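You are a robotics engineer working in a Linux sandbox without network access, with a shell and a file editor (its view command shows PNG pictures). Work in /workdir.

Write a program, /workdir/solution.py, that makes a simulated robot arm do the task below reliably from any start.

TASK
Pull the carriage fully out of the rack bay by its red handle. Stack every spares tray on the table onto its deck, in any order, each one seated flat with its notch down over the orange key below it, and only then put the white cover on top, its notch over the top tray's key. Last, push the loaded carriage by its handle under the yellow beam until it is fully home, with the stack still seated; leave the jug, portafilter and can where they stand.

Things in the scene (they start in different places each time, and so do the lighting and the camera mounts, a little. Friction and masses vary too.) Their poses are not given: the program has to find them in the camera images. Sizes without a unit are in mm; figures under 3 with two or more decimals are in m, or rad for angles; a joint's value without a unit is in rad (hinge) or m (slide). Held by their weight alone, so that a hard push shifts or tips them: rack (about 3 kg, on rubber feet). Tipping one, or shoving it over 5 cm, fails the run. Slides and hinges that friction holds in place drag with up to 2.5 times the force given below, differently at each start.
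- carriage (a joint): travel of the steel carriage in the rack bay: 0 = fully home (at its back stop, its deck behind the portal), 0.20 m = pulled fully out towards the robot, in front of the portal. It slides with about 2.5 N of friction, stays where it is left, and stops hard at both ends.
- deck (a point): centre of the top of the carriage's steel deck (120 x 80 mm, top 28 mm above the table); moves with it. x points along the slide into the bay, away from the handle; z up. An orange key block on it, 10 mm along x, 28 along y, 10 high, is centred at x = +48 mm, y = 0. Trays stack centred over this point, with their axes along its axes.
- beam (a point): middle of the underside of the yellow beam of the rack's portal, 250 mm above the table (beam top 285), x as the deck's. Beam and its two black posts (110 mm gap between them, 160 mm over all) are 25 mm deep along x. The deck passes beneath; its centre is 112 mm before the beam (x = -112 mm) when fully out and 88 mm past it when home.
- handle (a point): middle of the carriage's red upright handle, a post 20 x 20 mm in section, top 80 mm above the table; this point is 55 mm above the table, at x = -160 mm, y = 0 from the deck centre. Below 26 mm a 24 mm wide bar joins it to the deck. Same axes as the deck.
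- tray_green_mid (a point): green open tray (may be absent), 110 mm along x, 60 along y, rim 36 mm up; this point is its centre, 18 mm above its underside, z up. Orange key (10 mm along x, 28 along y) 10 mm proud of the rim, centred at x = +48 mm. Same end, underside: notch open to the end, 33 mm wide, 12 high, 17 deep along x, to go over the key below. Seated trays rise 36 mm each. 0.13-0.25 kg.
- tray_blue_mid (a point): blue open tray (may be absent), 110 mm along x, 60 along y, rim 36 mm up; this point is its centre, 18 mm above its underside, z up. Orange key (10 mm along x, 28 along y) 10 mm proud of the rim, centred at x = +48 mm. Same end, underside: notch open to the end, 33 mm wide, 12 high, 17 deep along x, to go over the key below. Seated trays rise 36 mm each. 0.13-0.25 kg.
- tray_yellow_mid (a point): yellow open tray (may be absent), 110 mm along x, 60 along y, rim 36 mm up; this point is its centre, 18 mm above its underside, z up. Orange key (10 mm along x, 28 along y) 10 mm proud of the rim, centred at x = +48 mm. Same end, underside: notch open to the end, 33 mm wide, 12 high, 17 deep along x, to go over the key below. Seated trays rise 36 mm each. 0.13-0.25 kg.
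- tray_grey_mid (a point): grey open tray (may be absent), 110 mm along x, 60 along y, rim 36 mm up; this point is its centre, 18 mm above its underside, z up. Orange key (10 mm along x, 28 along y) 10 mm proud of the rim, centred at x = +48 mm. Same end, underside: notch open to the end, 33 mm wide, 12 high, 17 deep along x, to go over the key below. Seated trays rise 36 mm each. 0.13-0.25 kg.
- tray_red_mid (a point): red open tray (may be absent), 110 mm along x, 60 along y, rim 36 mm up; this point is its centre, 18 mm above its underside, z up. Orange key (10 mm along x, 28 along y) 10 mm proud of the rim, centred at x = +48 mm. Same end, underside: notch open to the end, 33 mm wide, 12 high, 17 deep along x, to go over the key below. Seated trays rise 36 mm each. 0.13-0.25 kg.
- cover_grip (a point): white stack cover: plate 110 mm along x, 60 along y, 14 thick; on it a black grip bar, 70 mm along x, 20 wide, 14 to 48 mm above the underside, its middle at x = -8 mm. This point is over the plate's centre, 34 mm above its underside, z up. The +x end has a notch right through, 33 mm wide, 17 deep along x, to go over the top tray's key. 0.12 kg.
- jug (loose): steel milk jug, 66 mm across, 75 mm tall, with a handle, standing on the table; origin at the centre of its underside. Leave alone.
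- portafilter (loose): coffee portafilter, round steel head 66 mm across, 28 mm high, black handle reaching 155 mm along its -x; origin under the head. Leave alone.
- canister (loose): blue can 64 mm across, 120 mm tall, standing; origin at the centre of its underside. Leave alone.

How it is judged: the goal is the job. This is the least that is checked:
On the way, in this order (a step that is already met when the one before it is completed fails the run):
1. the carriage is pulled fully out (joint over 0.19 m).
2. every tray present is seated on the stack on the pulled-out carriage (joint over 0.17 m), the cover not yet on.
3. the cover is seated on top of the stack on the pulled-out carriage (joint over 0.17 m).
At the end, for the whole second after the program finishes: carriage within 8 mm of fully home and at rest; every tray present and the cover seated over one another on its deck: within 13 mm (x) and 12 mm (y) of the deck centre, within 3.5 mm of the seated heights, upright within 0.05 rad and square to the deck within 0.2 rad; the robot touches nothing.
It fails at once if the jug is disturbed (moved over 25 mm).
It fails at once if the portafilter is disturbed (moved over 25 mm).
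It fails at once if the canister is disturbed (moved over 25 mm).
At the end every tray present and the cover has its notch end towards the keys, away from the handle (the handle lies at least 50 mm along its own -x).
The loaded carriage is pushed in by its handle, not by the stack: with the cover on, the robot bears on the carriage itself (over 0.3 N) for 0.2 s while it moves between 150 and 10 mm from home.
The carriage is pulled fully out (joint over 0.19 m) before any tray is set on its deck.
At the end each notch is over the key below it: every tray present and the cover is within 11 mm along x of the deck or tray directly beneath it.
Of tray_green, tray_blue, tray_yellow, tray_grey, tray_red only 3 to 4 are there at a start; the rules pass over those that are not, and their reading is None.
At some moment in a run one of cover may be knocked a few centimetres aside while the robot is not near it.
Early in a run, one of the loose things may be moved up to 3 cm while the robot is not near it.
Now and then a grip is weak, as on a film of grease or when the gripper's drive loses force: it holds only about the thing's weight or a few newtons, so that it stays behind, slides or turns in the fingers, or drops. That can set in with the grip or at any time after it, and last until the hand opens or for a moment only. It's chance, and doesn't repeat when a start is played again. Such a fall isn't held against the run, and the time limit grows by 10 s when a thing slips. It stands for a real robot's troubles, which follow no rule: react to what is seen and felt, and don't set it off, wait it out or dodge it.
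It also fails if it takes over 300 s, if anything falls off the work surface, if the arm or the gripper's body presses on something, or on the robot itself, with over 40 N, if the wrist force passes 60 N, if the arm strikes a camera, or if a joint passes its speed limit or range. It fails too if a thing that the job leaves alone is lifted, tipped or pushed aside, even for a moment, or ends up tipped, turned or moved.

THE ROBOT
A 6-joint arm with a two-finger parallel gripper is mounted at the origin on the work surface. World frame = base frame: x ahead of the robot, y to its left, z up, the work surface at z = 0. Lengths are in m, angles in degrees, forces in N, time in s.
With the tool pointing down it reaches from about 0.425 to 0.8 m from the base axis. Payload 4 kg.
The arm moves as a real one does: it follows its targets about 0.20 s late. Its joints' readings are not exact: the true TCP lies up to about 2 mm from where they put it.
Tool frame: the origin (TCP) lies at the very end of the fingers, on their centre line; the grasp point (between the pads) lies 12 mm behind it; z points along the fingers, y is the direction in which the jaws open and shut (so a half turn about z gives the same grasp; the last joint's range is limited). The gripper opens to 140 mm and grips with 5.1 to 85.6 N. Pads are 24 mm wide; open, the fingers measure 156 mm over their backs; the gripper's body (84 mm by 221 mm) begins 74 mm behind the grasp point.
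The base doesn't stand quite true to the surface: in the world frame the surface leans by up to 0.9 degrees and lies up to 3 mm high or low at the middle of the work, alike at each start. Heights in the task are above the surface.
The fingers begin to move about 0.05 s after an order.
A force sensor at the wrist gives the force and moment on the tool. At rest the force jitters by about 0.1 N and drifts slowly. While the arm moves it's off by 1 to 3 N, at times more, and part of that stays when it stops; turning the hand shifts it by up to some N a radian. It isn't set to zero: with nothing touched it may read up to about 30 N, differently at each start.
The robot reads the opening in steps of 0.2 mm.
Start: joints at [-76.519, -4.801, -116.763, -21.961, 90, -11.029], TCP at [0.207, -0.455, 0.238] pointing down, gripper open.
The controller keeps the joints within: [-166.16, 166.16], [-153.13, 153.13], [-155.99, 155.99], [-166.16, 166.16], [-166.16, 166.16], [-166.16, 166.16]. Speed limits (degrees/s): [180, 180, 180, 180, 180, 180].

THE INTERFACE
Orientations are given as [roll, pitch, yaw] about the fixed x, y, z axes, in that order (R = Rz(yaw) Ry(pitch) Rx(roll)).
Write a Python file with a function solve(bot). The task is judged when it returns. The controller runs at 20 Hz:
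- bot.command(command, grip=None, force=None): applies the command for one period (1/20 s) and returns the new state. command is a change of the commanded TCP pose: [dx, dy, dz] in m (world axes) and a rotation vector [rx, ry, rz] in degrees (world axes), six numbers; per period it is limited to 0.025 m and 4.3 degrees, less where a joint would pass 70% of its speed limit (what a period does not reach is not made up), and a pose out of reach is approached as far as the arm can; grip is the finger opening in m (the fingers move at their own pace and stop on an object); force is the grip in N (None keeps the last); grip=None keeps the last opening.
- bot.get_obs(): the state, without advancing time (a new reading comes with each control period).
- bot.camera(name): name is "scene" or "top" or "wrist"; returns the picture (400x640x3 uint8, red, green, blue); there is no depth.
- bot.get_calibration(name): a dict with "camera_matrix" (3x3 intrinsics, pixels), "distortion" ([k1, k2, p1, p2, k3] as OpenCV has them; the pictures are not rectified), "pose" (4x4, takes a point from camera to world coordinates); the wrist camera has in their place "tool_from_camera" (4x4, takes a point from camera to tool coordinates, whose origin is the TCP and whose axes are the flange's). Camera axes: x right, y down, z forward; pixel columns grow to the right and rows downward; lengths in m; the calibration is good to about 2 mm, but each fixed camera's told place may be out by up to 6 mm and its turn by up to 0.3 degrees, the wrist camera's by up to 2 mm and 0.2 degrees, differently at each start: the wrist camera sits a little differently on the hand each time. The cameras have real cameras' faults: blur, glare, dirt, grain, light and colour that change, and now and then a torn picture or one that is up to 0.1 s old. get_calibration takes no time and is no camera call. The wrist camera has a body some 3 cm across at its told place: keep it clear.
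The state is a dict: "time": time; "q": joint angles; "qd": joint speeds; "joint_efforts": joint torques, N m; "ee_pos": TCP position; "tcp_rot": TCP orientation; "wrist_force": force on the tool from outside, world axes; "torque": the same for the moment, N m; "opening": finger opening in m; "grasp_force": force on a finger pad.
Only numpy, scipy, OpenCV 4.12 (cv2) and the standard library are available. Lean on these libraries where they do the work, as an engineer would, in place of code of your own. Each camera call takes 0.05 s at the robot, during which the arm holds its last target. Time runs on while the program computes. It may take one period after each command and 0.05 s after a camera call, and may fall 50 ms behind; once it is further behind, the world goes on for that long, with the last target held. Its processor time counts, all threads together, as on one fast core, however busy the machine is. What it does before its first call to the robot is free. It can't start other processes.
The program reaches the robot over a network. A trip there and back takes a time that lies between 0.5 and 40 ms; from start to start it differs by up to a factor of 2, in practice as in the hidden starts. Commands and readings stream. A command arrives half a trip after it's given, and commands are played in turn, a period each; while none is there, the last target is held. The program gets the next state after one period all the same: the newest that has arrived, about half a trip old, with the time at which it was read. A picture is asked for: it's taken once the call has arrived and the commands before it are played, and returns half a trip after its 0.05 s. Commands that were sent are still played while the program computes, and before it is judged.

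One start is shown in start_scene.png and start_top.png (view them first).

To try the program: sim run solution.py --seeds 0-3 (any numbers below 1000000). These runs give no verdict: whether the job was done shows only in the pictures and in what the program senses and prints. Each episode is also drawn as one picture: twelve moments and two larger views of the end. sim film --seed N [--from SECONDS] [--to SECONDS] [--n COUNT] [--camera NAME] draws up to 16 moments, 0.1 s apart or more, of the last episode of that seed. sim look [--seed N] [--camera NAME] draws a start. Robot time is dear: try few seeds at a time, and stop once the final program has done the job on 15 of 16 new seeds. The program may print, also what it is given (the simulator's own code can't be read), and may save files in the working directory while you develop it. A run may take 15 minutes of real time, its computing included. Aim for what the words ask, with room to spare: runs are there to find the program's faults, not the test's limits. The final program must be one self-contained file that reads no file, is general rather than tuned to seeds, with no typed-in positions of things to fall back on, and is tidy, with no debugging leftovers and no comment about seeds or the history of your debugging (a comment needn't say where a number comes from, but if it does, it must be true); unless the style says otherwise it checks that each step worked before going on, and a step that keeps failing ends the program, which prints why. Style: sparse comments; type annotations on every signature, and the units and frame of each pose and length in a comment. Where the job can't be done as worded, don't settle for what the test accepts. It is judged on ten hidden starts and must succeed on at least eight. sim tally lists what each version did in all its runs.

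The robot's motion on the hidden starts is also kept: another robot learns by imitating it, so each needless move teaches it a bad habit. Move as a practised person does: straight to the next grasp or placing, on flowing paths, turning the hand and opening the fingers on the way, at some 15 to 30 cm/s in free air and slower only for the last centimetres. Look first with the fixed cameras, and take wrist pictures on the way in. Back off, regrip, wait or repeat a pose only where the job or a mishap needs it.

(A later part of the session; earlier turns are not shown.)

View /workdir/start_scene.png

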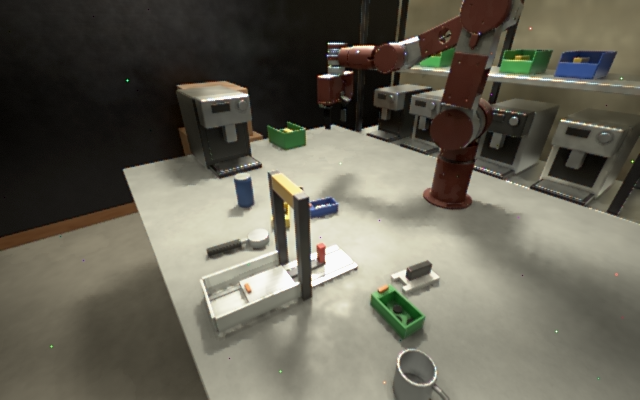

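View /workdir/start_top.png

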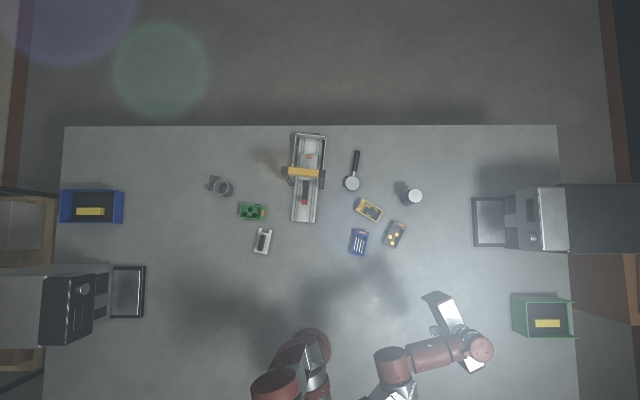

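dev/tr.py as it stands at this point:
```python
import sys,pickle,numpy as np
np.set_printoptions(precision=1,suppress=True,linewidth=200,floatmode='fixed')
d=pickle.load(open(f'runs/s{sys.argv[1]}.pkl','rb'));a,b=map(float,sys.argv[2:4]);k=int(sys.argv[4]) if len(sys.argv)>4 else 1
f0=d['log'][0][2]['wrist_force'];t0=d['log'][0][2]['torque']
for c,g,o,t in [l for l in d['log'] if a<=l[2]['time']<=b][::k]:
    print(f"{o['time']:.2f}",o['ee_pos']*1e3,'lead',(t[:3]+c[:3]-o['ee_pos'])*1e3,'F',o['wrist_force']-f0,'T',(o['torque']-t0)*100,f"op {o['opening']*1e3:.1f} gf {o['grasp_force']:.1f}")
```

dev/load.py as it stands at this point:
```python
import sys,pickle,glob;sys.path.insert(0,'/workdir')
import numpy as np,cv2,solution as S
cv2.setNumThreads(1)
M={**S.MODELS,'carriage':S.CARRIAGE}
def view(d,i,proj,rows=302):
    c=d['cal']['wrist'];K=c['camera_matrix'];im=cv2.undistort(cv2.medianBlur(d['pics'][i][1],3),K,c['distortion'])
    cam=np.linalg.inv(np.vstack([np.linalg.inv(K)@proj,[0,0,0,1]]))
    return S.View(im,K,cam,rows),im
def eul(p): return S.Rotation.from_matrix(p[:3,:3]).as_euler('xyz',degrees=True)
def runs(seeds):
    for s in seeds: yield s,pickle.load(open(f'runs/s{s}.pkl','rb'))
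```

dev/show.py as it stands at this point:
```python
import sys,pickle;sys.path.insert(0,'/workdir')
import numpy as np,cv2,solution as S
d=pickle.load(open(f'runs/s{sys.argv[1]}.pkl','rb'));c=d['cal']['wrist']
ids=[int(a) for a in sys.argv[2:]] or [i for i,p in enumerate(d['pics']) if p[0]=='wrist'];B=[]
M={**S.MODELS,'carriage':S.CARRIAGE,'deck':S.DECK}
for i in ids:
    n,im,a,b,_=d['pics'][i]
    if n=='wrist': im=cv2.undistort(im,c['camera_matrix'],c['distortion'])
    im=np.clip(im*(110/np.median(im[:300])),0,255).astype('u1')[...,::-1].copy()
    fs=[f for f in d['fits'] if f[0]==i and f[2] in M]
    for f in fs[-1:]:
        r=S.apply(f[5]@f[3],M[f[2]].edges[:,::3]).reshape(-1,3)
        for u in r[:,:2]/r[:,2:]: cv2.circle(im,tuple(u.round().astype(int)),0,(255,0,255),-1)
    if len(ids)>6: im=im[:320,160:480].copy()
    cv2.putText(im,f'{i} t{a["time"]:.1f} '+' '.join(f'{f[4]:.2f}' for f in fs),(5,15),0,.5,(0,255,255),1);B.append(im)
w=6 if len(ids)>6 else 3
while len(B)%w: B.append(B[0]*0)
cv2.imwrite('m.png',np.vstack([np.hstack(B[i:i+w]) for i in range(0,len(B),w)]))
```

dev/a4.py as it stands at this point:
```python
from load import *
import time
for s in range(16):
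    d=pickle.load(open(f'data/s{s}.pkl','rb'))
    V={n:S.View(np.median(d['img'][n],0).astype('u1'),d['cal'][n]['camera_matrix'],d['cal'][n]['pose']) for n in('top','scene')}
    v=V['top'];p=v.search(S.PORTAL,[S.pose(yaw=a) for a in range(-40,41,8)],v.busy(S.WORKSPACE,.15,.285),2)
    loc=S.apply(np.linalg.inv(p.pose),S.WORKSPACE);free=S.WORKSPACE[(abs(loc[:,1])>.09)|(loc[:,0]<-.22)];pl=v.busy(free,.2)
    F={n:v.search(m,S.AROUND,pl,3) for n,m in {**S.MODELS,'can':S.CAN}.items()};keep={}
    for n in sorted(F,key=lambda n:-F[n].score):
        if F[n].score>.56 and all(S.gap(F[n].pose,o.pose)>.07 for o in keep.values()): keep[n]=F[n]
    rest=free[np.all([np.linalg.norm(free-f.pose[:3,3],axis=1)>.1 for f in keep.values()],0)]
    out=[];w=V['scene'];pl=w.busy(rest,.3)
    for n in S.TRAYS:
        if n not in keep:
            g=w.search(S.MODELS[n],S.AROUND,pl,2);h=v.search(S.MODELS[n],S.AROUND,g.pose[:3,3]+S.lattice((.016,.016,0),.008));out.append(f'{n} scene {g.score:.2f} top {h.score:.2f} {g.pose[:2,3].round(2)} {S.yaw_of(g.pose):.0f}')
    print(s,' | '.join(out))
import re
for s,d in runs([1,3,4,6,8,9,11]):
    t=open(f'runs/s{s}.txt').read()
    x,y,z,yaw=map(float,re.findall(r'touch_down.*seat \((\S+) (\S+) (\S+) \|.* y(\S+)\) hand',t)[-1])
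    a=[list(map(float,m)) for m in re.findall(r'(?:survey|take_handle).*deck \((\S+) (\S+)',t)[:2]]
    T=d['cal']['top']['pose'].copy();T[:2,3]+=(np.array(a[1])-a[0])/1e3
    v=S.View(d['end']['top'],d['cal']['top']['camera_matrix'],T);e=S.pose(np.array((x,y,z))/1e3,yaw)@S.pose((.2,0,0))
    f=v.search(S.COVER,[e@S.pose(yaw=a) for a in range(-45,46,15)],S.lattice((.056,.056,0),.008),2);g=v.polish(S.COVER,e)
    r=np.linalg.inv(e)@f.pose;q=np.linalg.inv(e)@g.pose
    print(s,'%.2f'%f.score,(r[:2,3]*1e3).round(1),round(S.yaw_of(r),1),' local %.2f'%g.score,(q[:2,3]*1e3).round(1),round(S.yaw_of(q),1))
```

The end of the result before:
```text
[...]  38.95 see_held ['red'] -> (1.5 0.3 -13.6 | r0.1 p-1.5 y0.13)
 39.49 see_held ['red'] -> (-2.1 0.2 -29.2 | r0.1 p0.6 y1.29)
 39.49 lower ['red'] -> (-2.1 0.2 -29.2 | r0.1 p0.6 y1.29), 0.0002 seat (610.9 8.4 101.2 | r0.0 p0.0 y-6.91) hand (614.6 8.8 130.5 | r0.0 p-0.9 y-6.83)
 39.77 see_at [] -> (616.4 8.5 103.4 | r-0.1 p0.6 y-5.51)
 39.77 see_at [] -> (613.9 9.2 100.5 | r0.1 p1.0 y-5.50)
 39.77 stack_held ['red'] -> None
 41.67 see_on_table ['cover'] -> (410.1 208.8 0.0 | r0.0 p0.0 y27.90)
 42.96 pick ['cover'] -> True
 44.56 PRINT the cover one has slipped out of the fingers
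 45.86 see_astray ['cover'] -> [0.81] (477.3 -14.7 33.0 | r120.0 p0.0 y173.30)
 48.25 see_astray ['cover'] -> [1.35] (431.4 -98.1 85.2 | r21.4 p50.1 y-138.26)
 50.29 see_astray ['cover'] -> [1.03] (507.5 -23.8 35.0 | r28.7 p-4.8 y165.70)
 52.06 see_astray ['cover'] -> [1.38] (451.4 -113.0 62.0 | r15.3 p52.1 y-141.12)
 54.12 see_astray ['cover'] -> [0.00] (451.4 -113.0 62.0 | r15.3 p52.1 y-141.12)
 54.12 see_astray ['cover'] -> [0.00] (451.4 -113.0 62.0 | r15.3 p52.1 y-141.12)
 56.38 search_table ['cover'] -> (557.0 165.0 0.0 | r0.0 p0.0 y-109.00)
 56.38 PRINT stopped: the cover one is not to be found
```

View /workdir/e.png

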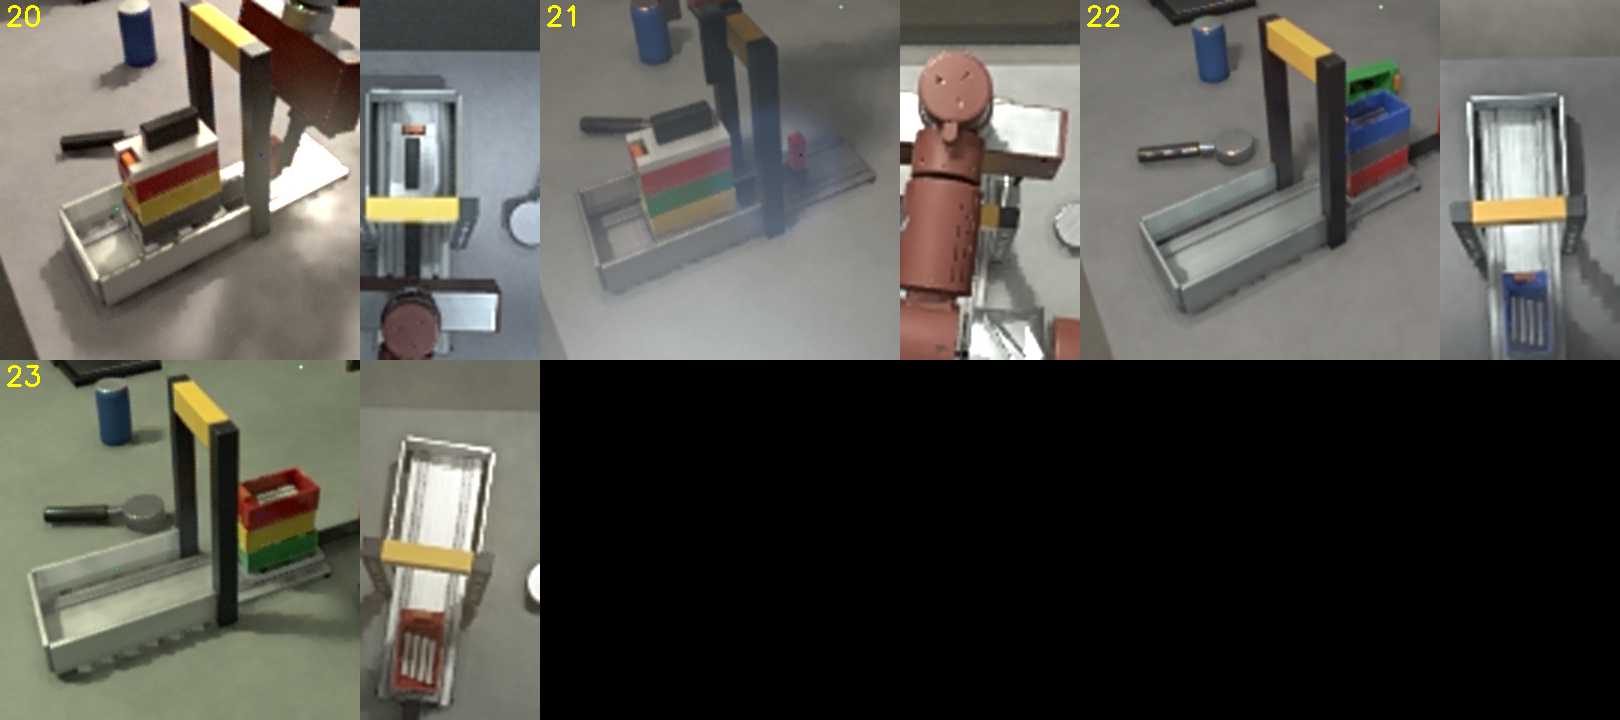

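```bash
cd /workdir && python3 dev/tr.py 23 13.4 14.5 | cut -c1-160; python3 dev/tr.py 22 26.0 27.0 | cut -c1-160; grep -n "pic[0-9]* search" runs/s22.txt | awk '$2>44' | awk '{print $2,$3}' | uniq | tr '\n' ';'; echo; grep "pic[0-9]* search" runs/s23.txt | awk '$1>44{print $1,$2}' | uniq| tr '\n' ';'; echo;  grep "pic[0-9]* search" runs/s20.txt | awk '$1>32 && $1<50{print $1,$2}' | uniq| tr '\n' ';'; python3 - <<'E'
import sys;sys.path.insert(0,'dev')
from load import *
d=pickle.load(open('runs/s21.pkl','rb'))
for i,p in enumerate(d['pics']):
    if p[2]['time']>79: print(i,p[0],round(p[2]['time'],2))
E
```

```text
13.41 [ 478.9 -364.3   19.0] lead [ 1.0 -1.4 -7.0] F [-1.6  0.4 -0.8] T [  1.6  -9.8 -30.9] op 87.9 gf 0.0
13.46 [ 479.1 -364.4   16.1] lead [ 0.9 -1.3 -4.1] F [-1.6  0.6 -0.9] T [  2.0  -9.4 -31.4] op 87.9 gf 0.0
13.51 [ 479.6 -364.8   14.7] lead [ 0.4 -0.9 -2.7] F [-1.7  0.4 -0.4] T [  1.7  -9.9 -31.2] op 87.9 gf 0.0
13.56 [ 480.1 -365.3   14.1] lead [-0.1 -0.4 -2.1] F [-1.5  0.3  0.1] T [  1.4 -10.2 -31.5] op 87.7 gf 0.0
13.61 [ 480.4 -365.6   13.9] lead [-0.4 -0.1 -1.9] F [-1.4  0.3 -0.2] T [  1.0 -10.5 -31.6] op 81.8 gf 0.0
13.66 [ 480.6 -365.7   13.7] lead [-0.6  0.1 -1.7] F [-1.5  0.4 -0.1] T [  1.0 -10.0 -31.7] op 72.6 gf 0.0
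13.71 [ 480.6 -365.8   13.5] lead [-0.7  0.1 -1.5] F [-1.5  0.4 -0.2] T [  1.5 -10.3 -31.1] op 62.0 gf 0.0
13.76 [ 480.7 -365.9   13.5] lead [-0.7  0.2 -1.5] F [-2.4  1.2  2.1] T [ 27.0  16.2 -31.2] op 59.9 gf 30.0
13.81 [ 480.8 -365.9   13.5] lead [-0.8  0.3 -1.5] F [-2.5  1.3  2.9] T [ 31.5  22.3 -30.8] op 59.9 gf 30.0
13.86 [ 480.8 -366.0   13.5] lead [-0.9  0.3 -1.0] F [-2.5  1.3  3.7] T [ 37.1  26.4 -31.3] op 59.9 gf 30.0
13.91 [ 480.9 -366.0   13.5] lead [-0.9  0.4  1.4] F [-1.6  0.2  1.6] T [  4.3  -3.3 -30.8] op 59.9 gf 30.0
13.96 [ 480.8 -366.0   13.3] lead [-0.8  0.7  6.7] F [-1.0 -0.1  1.3] T [ -4.9 -20.2 -31.5] op 59.9 gf 14.3
14.01 [ 480.8 -366.0   13.3] lead [-0.2  2.1 14.6] F [-1.0 -0.4  1.1] T [ -8.7 -18.7 -30.9] op 59.9 gf 13.1
14.06 [ 480.3 -365.5   13.4] lead [ 1.5  5.2 24.2] F [-1.0  0.2 -1.7] T [ -5.0 -17.8 -31.4] op 59.9 gf 13.0
14.11 [ 479.3 -364.5   14.5] lead [ 4.6 10.5 33.3] F [-1.8  0.2 -3.4] T [ -1.7  -9.5 -31.4] op 59.9 gf 13.0
14.16 [ 479.1 -363.6   18.5] lead [ 7.8 18.5 39.5] F [-2.1  0.3 -3.3] T [ -4.2  -6.6 -30.7] op 59.9 gf 13.0
14.21 [ 480.0 -362.3   25.4] lead [10.7 28.3 42.2] F [-2.3 -0.8 -2.0] T [ -9.0  -5.1 -29.8] op 59.9 gf 13.0
14.26 [ 481.6 -359.7   34.0] lead [13.1 37.9 41.5] F [-2.0 -1.4 -1.8] T [-16.1  -7.6 -29.9] op 59.7 gf 12.9
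14.31 [ 484.0 -354.9   43.5] lead [15.0 45.7 37.2] F [-2.0 -0.6 -1.0] T [-11.8  -6.0 -28.9] op 42.2 gf 0.0
14.36 [ 487.1 -347.9   53.3] lead [15.0 48.0 29.1] F [-1.7 -1.2 -0.2] T [-10.0  -6.8 -27.7] op 20.0 gf 0.0
14.41 [ 490.9 -339.0   62.5] lead [13.4 45.4 20.1] F [-1.7 -1.1  0.4] T [ -6.5  -7.5 -25.8] op 8.6 gf 0.0
14.46 [ 495.0 -328.9   70.5] lead [10.3 38.4 12.1] F [-0.9  0.2  0.8] T [ -0.1  -9.6 -25.2] op 14.4 gf 0.0
26.02 [473.3 225.9  17.8] lead [-0.5  0.0 -5.8] F [-0.1 -0.3 -1.0] T [-48.6  -2.7  11.8] op 87.9 gf 0.0
26.07 [473.5 225.9  16.1] lead [-0.7 -0.1 -4.1] F [-0.1 -0.2 -0.5] T [-47.3  -3.5  12.5] op 87.9 gf 0.0
26.12 [473.7 226.0  15.1] lead [-1.0 -0.2 -3.1] F [-0.1  0.1  0.0] T [-47.7  -3.6  12.1] op 87.9 gf 0.0
26.17 [473.9 226.1  14.6] lead [-1.1 -0.2 -2.6] F [0.0 0.0 0.4] T [-47.4  -4.4  12.1] op 87.2 gf 0.0
26.22 [474.0 226.1  14.2] lead [-1.2 -0.2 -2.2] F [ 0.0 -0.1  0.3] T [-47.3  -3.7  11.9] op 80.4 gf 0.0
26.27 [473.9 226.1  13.9] lead [-1.2 -0.2 -1.9] F [ 0.1 -0.1  0.3] T [-46.9  -3.2  12.2] op 70.8 gf 0.0
26.32 [473.9 225.7  13.6] lead [-1.1  0.1 -1.6] F [-0.1 -1.2  0.5] T [-87.6  -0.1  16.6] op 60.3 gf 0.8
26.37 [474.1 225.9  13.6] lead [-1.3 -0.1 -1.6] F [-0.8 -0.3  2.7] T [-68.7  26.5   9.7] op 59.9 gf 30.0
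26.42 [474.1 225.9  13.6] lead [-1.4 -0.1 -1.1] F [-1.0 -0.5  3.5] T [-74.6  32.8  10.1] op 59.9 gf 30.0
26.47 [474.2 226.0  13.6] lead [-1.4 -0.1  1.4] F [-1.5 -0.5  4.4] T [-74.1  41.3   9.3] op 59.9 gf 30.0
26.52 [474.2 226.0  13.6] lead [-1.4 -0.4  6.8] F [ 0.1 -0.2  2.5] T [-66.3   4.5  11.1] op 59.9 gf 27.0
26.57 [474.1 225.9  13.6] lead [-1.0 -1.8 15.2] F [1.1 0.3 0.9] T [-46.8 -23.7  13.8] op 59.9 gf 21.9
26.62 [473.0 225.6  13.7] lead [ 0.7 -4.9 25.2] F [ 0.8 -0.1 -2.7] T [-47.4  -9.9  12.8] op 59.9 gf 21.3
26.67 [471.4 225.2  15.3] lead [  3.5 -10.4  34.4] F [-0.1  0.5 -3.7] T [-45.6   2.0  12.4] op 59.9 gf 21.2
26.72 [471.1 224.5  20.1] lead [  5.6 -18.2  40.4] F [ 0.0  0.6 -3.1] T [-40.1   1.3  13.3] op 59.9 gf 21.2
26.77 [472.0 222.9  27.4] lead [  7.2 -27.0  43.8] F [ 0.3  1.3 -2.6] T [-33.9  -2.7  13.2] op 59.9 gf 21.2
26.82 [473.2 219.7  36.3] lead [  9.0 -35.3  45.8] F [ 0.2  1.1 -1.5] T [-32.2  -1.3  12.5] op 58.8 gf 21.0
26.87 [475.1 214.4  46.2] lead [ 10.6 -41.9  46.6] F [-0.4  1.1 -0.2] T [-37.9  -0.8  12.6] op 37.2 gf 0.0
26.92 [477.6 207.3  56.7] lead [ 11.1 -43.5  43.7] F [-0.6  1.2  0.6] T [-41.2  -3.3  13.8] op 15.7 gf 0.0
26.97 [480.1 198.4  67.2] lead [ 10.7 -40.6  37.5] F [-1.4  1.5  0.8] T [-46.5  -2.3  13.8] op 8.6 gf 0.0
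44.93 pic26;47.33 pic27;47.33 pic28;58.82 pic29;64.84 pic30;66.76 pic31;66.76 pic32;69.85 pic35;72.12 pic36;72.12 pic37;74.49 pic40;76.78 pic41;76.78 pic42;79.16 pic45;81.50 pic46;81.50 pic47;83.94 pic50;
45.86 pic28;48.25 pic29;50.29 pic30;52.06 pic31;54.12 pic32;54.12 pic33;56.38 pic36;
33.08 pic19;35.13 pic20;35.13 pic21;38.01 pic24;39.77 pic25;39.77 pic26;42.73 pic29;44.49 pic30;44.49 pic31;47.42 pic34;49.15 pic35;34 top 79.53
35 wrist 79.67
36 top 81.75
37 wrist 85.08
38 top 85.17
39 top 85.25
40 top 85.33
41 wrist 88.66
42 top 89.51
43 top 89.59
44 top 89.67
45 wrist 90.46
46 top 91.3
47 top 91.38
48 top 91.46
49 wrist 92.24
50 top 93.12
51 top 93.2
52 top 93.28
53 wrist 94.07
54 top 94.84
55 top 94.92
56 top 95.0
```

```bash
cd /workdir && python3 dev/show.py 22 26 27 29 30 36 41 && cp m.png m22.png && python3 dev/show.py 23 28 29 30  && cp m.png m23.png && python3 dev/show.py 20 19 20 35 && python3 -c "
import cv2,numpy as np
cv2.imwrite('m.png',np.vstack([cv2.imread('m22.png'),cv2.imread('m23.png'),cv2.imread('m.png')]))"; grep "^ 85\|^ 81.7" runs/s21.txt | cut -c1-150; python3 - <<'E'
import sys;sys.path.insert(0,'dev')
from load import *
d=pickle.load(open('runs/s21.pkl','rb'));B=[]
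for i in (36,38,39,40):
    im=d['pics'][i][1][110:230,270:360];B.append(cv2.resize(np.clip(im*(120/np.median(im)),0,255).astype('u1')[...,::-1],None,fx=5,fy=5,interpolation=cv2.INTER_CUBIC))
cv2.imwrite('e.png',np.hstack(B))
E
```

View /workdir/m.png

View /workdir/e.png

```text
 81.75 check_cover [] -> None
 85.08     pic37 search ['carriage'] [0.75] (809.2 -19.3 28.0 | r0.0 p0.0 y-8.08) 0.004s
 85.08     pic37 refine ['carriage'] [0.75] (809.8 -17.1 29.1 | r-0.1 p-0.3 y-7.33) 0.008s
 85.08 see_carriage [] -> (809.8 -17.1 28.0 | r0.0 p0.0 y-7.33)
 85.08 slide ['1'] -> True deck (809.9 -16.2 28.0 | r0.0 p0.0 y-7.08) j -0.0000 mount -0.18
 85.08 move_carriage ['1'] -> None
 85.08 push_home [] -> None
 85.08 PRINT the cover does not look seated any more
 85.08 unstack ['cover'] -> None
 85.08 check_cover [] -> None
 85.08 travel [] -> 41
/workdir/dev/show.py:9: RuntimeWarning: divide by zero encountered in scalar divide
  im=np.clip(im*(110/np.median(im[:300])),0,255).astype('u1')[...,::-1].copy()
/workdir/dev/show.py:9: RuntimeWarning: invalid value encountered in multiply
  im=np.clip(im*(110/np.median(im[:300])),0,255).astype('u1')[...,::-1].copy()
/workdir/dev/show.py:9: RuntimeWarning: invalid value encountered in cast
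  im=np.clip(im*(110/np.median(im[:300])),0,255).astype('u1')[...,::-1].copy()
```

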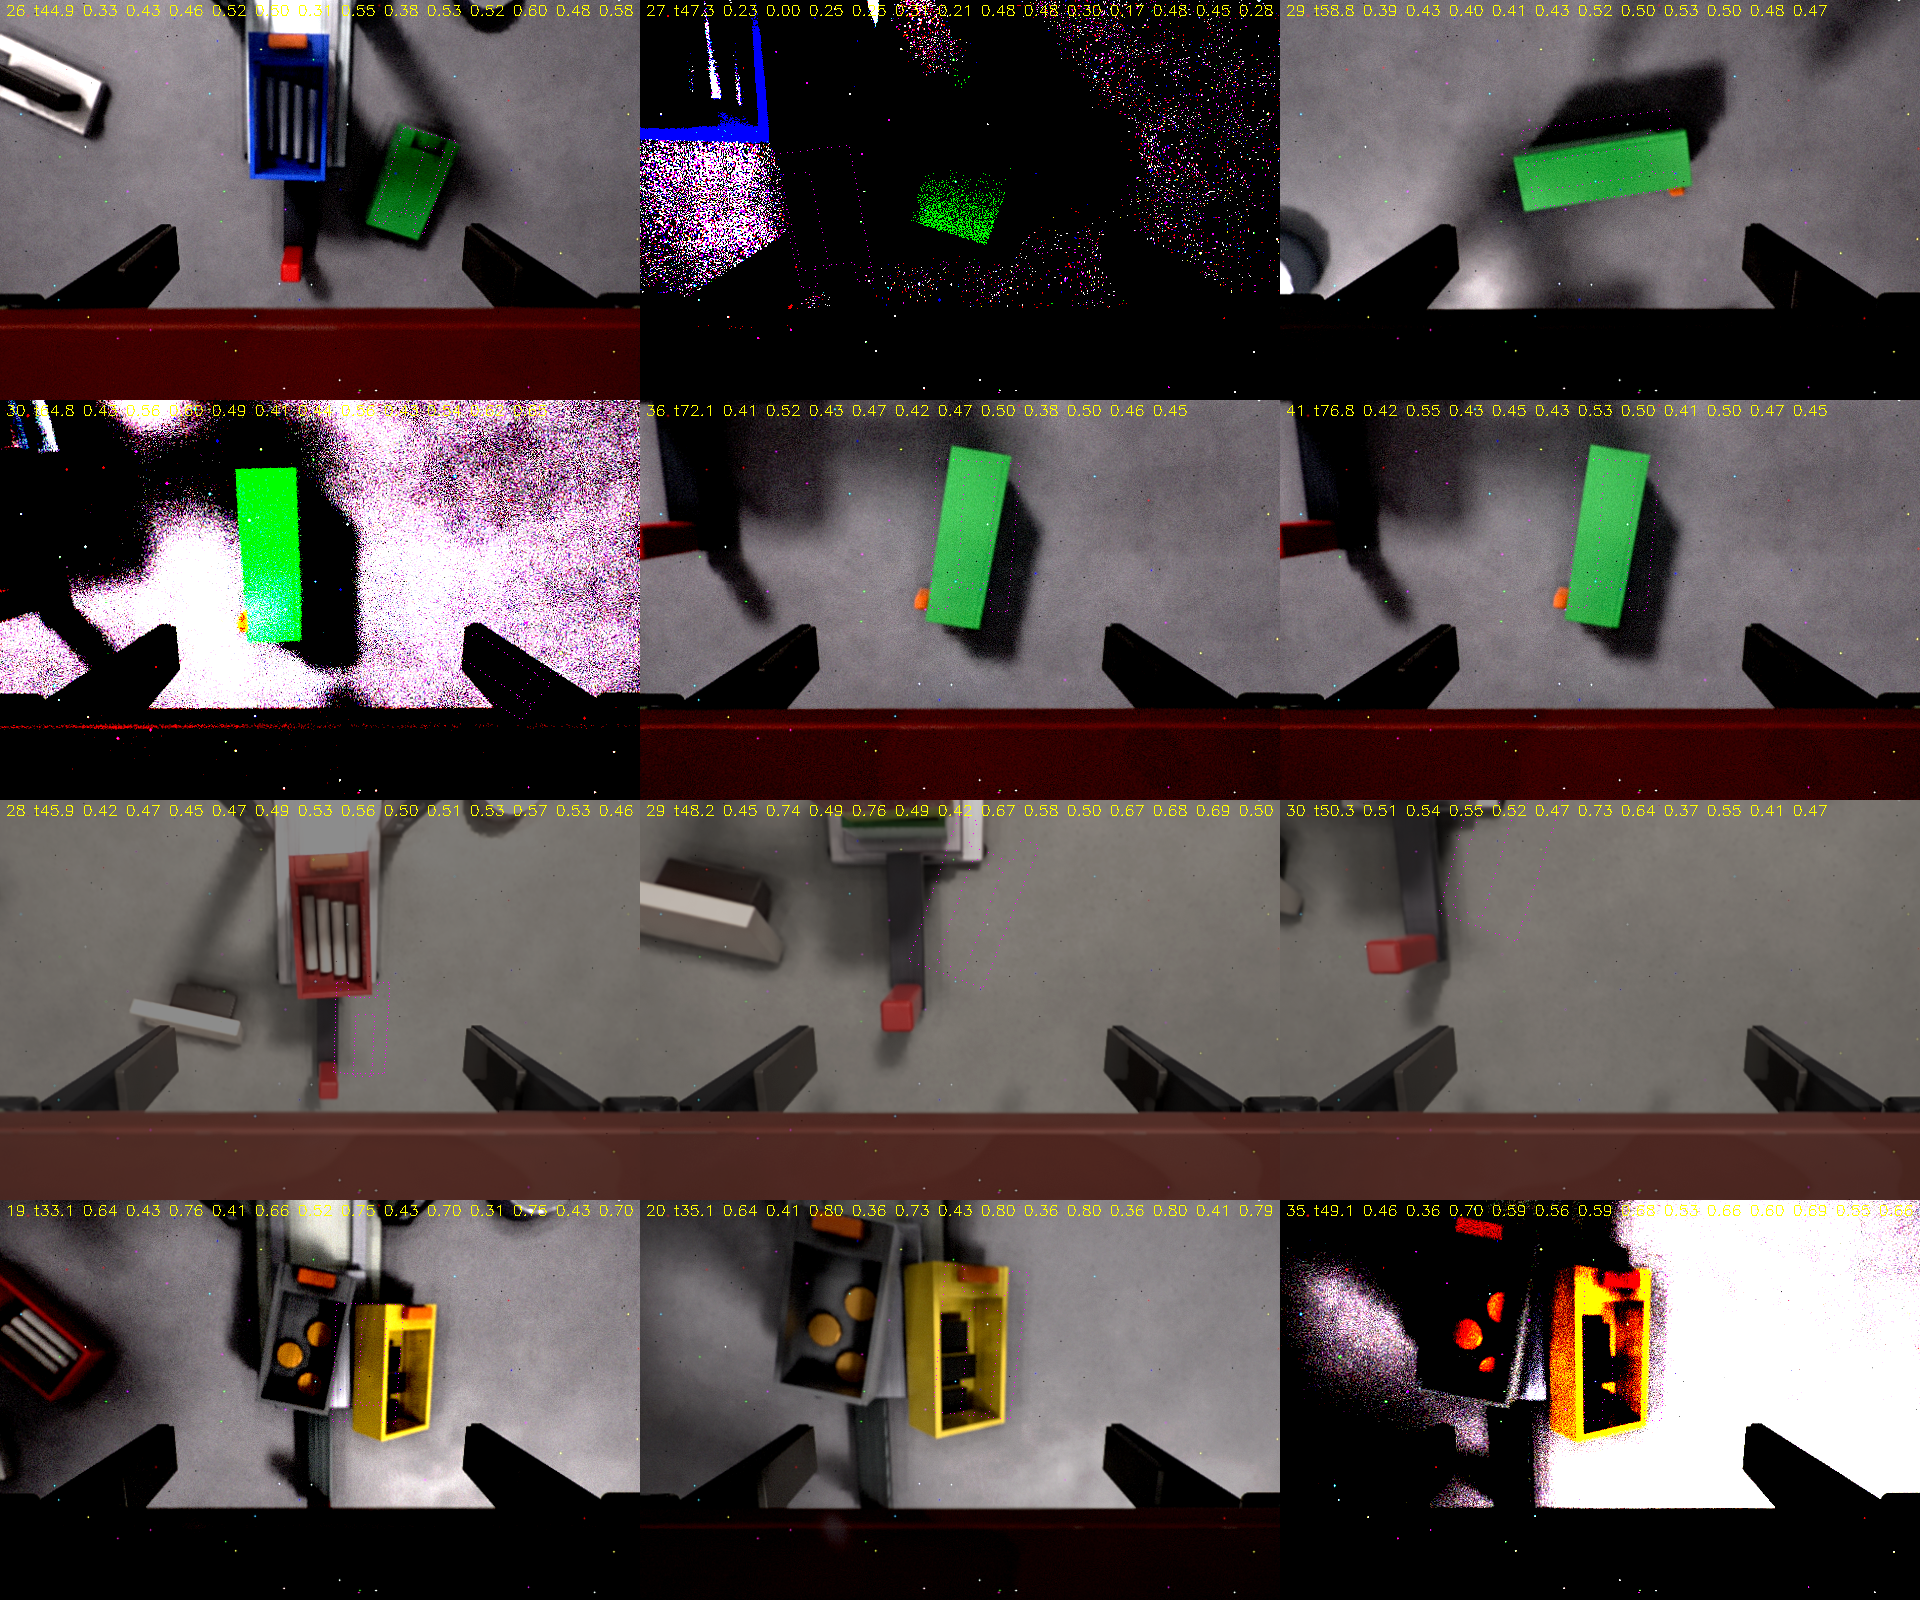

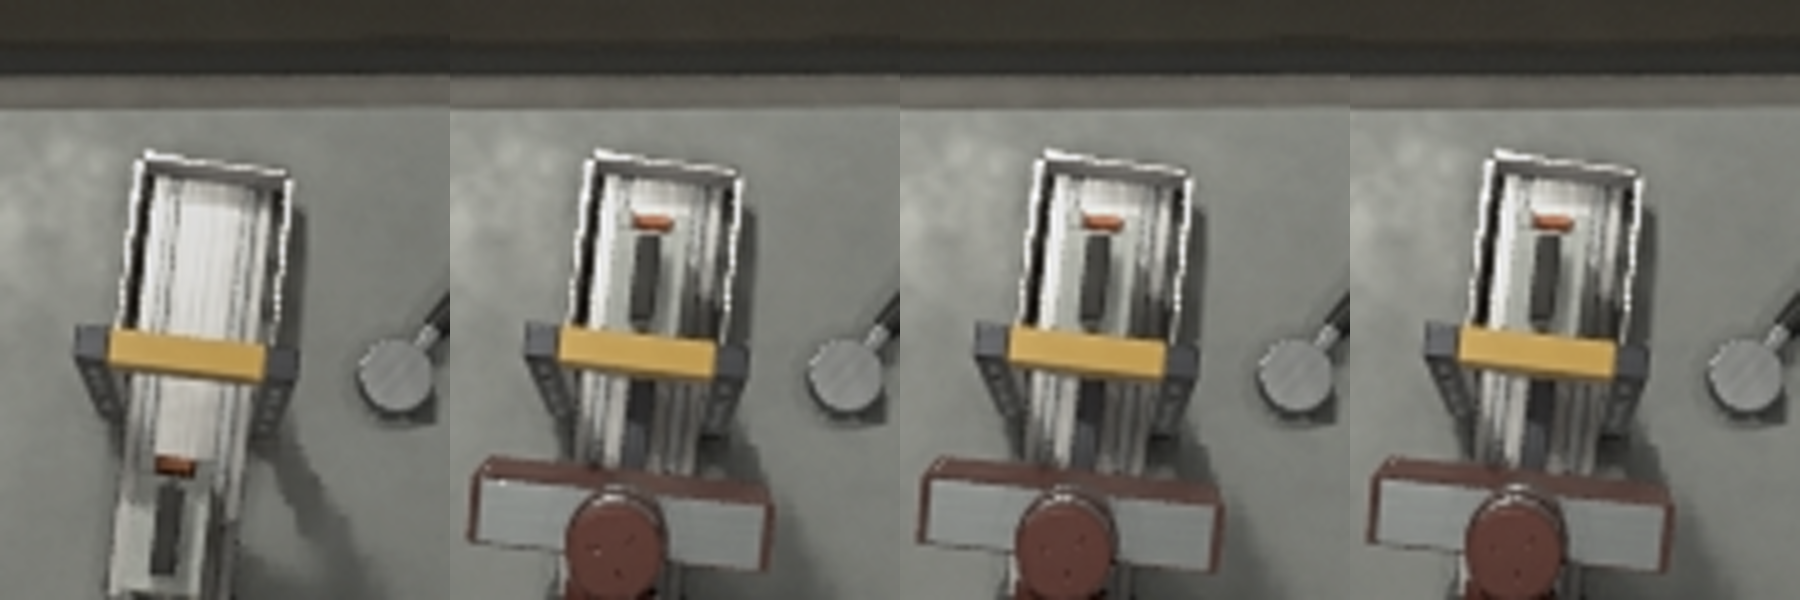

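```bash
cd /workdir && mkdir -p keep && for s in 20 21 22 23; do cp runs/s$s.pkl keep/a$s.pkl; cp runs/s$s.txt keep/a$s.txt; done; cat > dev/t_cov.py <<'E'
import sys,glob,re;sys.path.insert(0,'dev')
from load import *
BAR=S.Model([(-8,0,70,20,44,S.BLACK)],(),0)
BAR2=S.Model([(-8,0,70,20,44,S.BLACK),(48,0,10,28,10,(0.8,0.8,0.8))],(),0)
for s,d in runs([1,3,4,6,8,9,11,20,21]):
    t=open(f'runs/s{s}.txt').read()
    m=re.findall(r"(?m)^ *([\d.]+) lower \['cover'\].*seat \(([-\d. ]+)\|.*?y([-\d.]+)\) hand",t)
    if not m: continue
    t0=float(m[0][0]);seat=S.pose(np.array(m[0][1].split(),float)/1e3,float(m[0][2]))
    h=re.findall(r"(?m)^ *([\d.]+) slide \['1'\]",t);th=float(h[0]) if h else 999
    c=d['cal']['top'];cam=c['pose']
    pr=[f[5] for f in d['fits'] if d['pics'][f[0]][0]=='top'][-1]
    cam=np.linalg.inv(np.vstack([np.linalg.inv(c['camera_matrix'])@pr,[0,0,0,1]]))
    P=[(i,p[1],p[2]['time']) for i,p in enumerate(d['pics']) if p[0]=='top' and p[2]['time']>t0+1][:4]+[(-1,d['end']['top'],999)]
    for i,im,tt in P:
        v=S.View(im,c['camera_matrix'],cam);g=seat@S.pose((0.2*(tt>th-.3),0,0));o=[]
        for M_ in(S.COVER,BAR,BAR2):
            f=v.polish(M_,g);e=np.linalg.inv(g)@f.pose;o.append('%.2f (%5.1f %5.1f %5.1f)'%(f.score,*e[:2,3]*1e3,S.yaw_of(e)))
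        print(s,i,'%.1f'%tt,' | '.join(o))
E
python3 dev/t_cov.py
```

```text
1 32 41.2 0.82 (  2.3   1.7  -0.0) | 0.93 (  0.3   2.0  -0.0) | 0.88 (  2.3   1.7  -0.0)
1 34 44.8 0.65 ( -3.8   1.5  -0.0) | 0.89 (  2.1   0.7  -1.4) | 0.84 (  2.1   0.7  -1.4)
1 -1 999.0 0.65 ( -3.8   1.5  -0.0) | 0.89 (  2.1   0.7  -1.4) | 0.84 (  2.1   0.7  -1.4)
3 33 45.9 0.80 ( -1.0   1.0   0.0) | 0.96 ( -1.9   2.1   1.4) | 0.77 ( -6.0   1.2   2.6)
3 35 49.5 0.70 ( -2.0   1.1   0.0) | 0.86 ( -5.0   1.1   2.7) | 0.73 ( -8.0   0.2   2.7)
3 -1 999.0 0.70 ( -2.0   1.1   0.0) | 0.86 ( -5.0   1.1   2.7) | 0.73 ( -8.0   0.2   2.7)
8 31 41.7 0.79 (  1.1   0.9  -0.0) | 0.95 ( -0.9   1.1  -0.0) | 0.89 (  0.1   1.0  -1.3)
8 33 45.3 0.64 ( -4.1  -0.6  -0.0) | 0.91 ( -0.0  -0.0   1.3) | 0.87 (  2.0  -0.2   1.3)
8 -1 999.0 0.64 ( -4.1  -0.6  -0.0) | 0.91 ( -0.0  -0.0   1.3) | 0.87 (  2.0  -0.2   1.3)
11 33 41.0 0.88 (  4.0   0.6  -0.0) | 0.97 (  2.0   0.3   1.3) | 0.90 (  3.0   0.4  -0.0)
11 35 44.4 0.62 (  0.9   1.1  -0.0) | 0.85 (  7.9   1.1   1.3) | 0.78 (  8.1   0.1   1.4)
11 -1 999.0 0.64 (  0.9   1.1  -0.0) | 0.85 (  7.9   1.1   1.3) | 0.78 (  8.1   0.1   1.4)
20 61 96.4 0.81 (  3.0   1.1  -0.0) | 0.95 ( -0.0   2.0   1.4) | 0.90 (  1.0   2.0   1.4)
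20 63 99.7 0.72 (  1.9   6.0  -0.0) | 0.92 (  1.9   6.0   1.3) | 0.90 (  3.9   6.1   1.3)
20 -1 999.0 0.75 (  1.9   6.0  -0.0) | 0.92 (  1.9   6.0   1.3) | 0.89 (  0.9   6.0   1.3)
21 36 81.8 0.57 (  2.4   4.4   1.3) | 0.92 (  1.3   5.2   2.7) | 0.74 (  3.4   4.5   2.6)
21 38 85.2 0.59 (  1.0   7.2   1.3) | 0.91 ( -1.0   6.9   1.3) | 0.84 ( -1.0   6.9   2.6)
21 39 85.2 0.59 (  1.0   7.2   1.3) | 0.91 ( -1.0   6.9   1.3) | 0.84 ( -1.0   6.9   2.6)
21 40 85.3 0.59 (  1.0   7.2   1.3) | 0.91 ( -1.0   6.9   1.3) | 0.84 ( -1.0   6.9   2.6)
21 -1 999.0 0.21 (  9.0  -6.8   9.3) | 0.24 (  6.8   9.0   9.3) | 0.21 (  6.8   9.0  -1.3)
```

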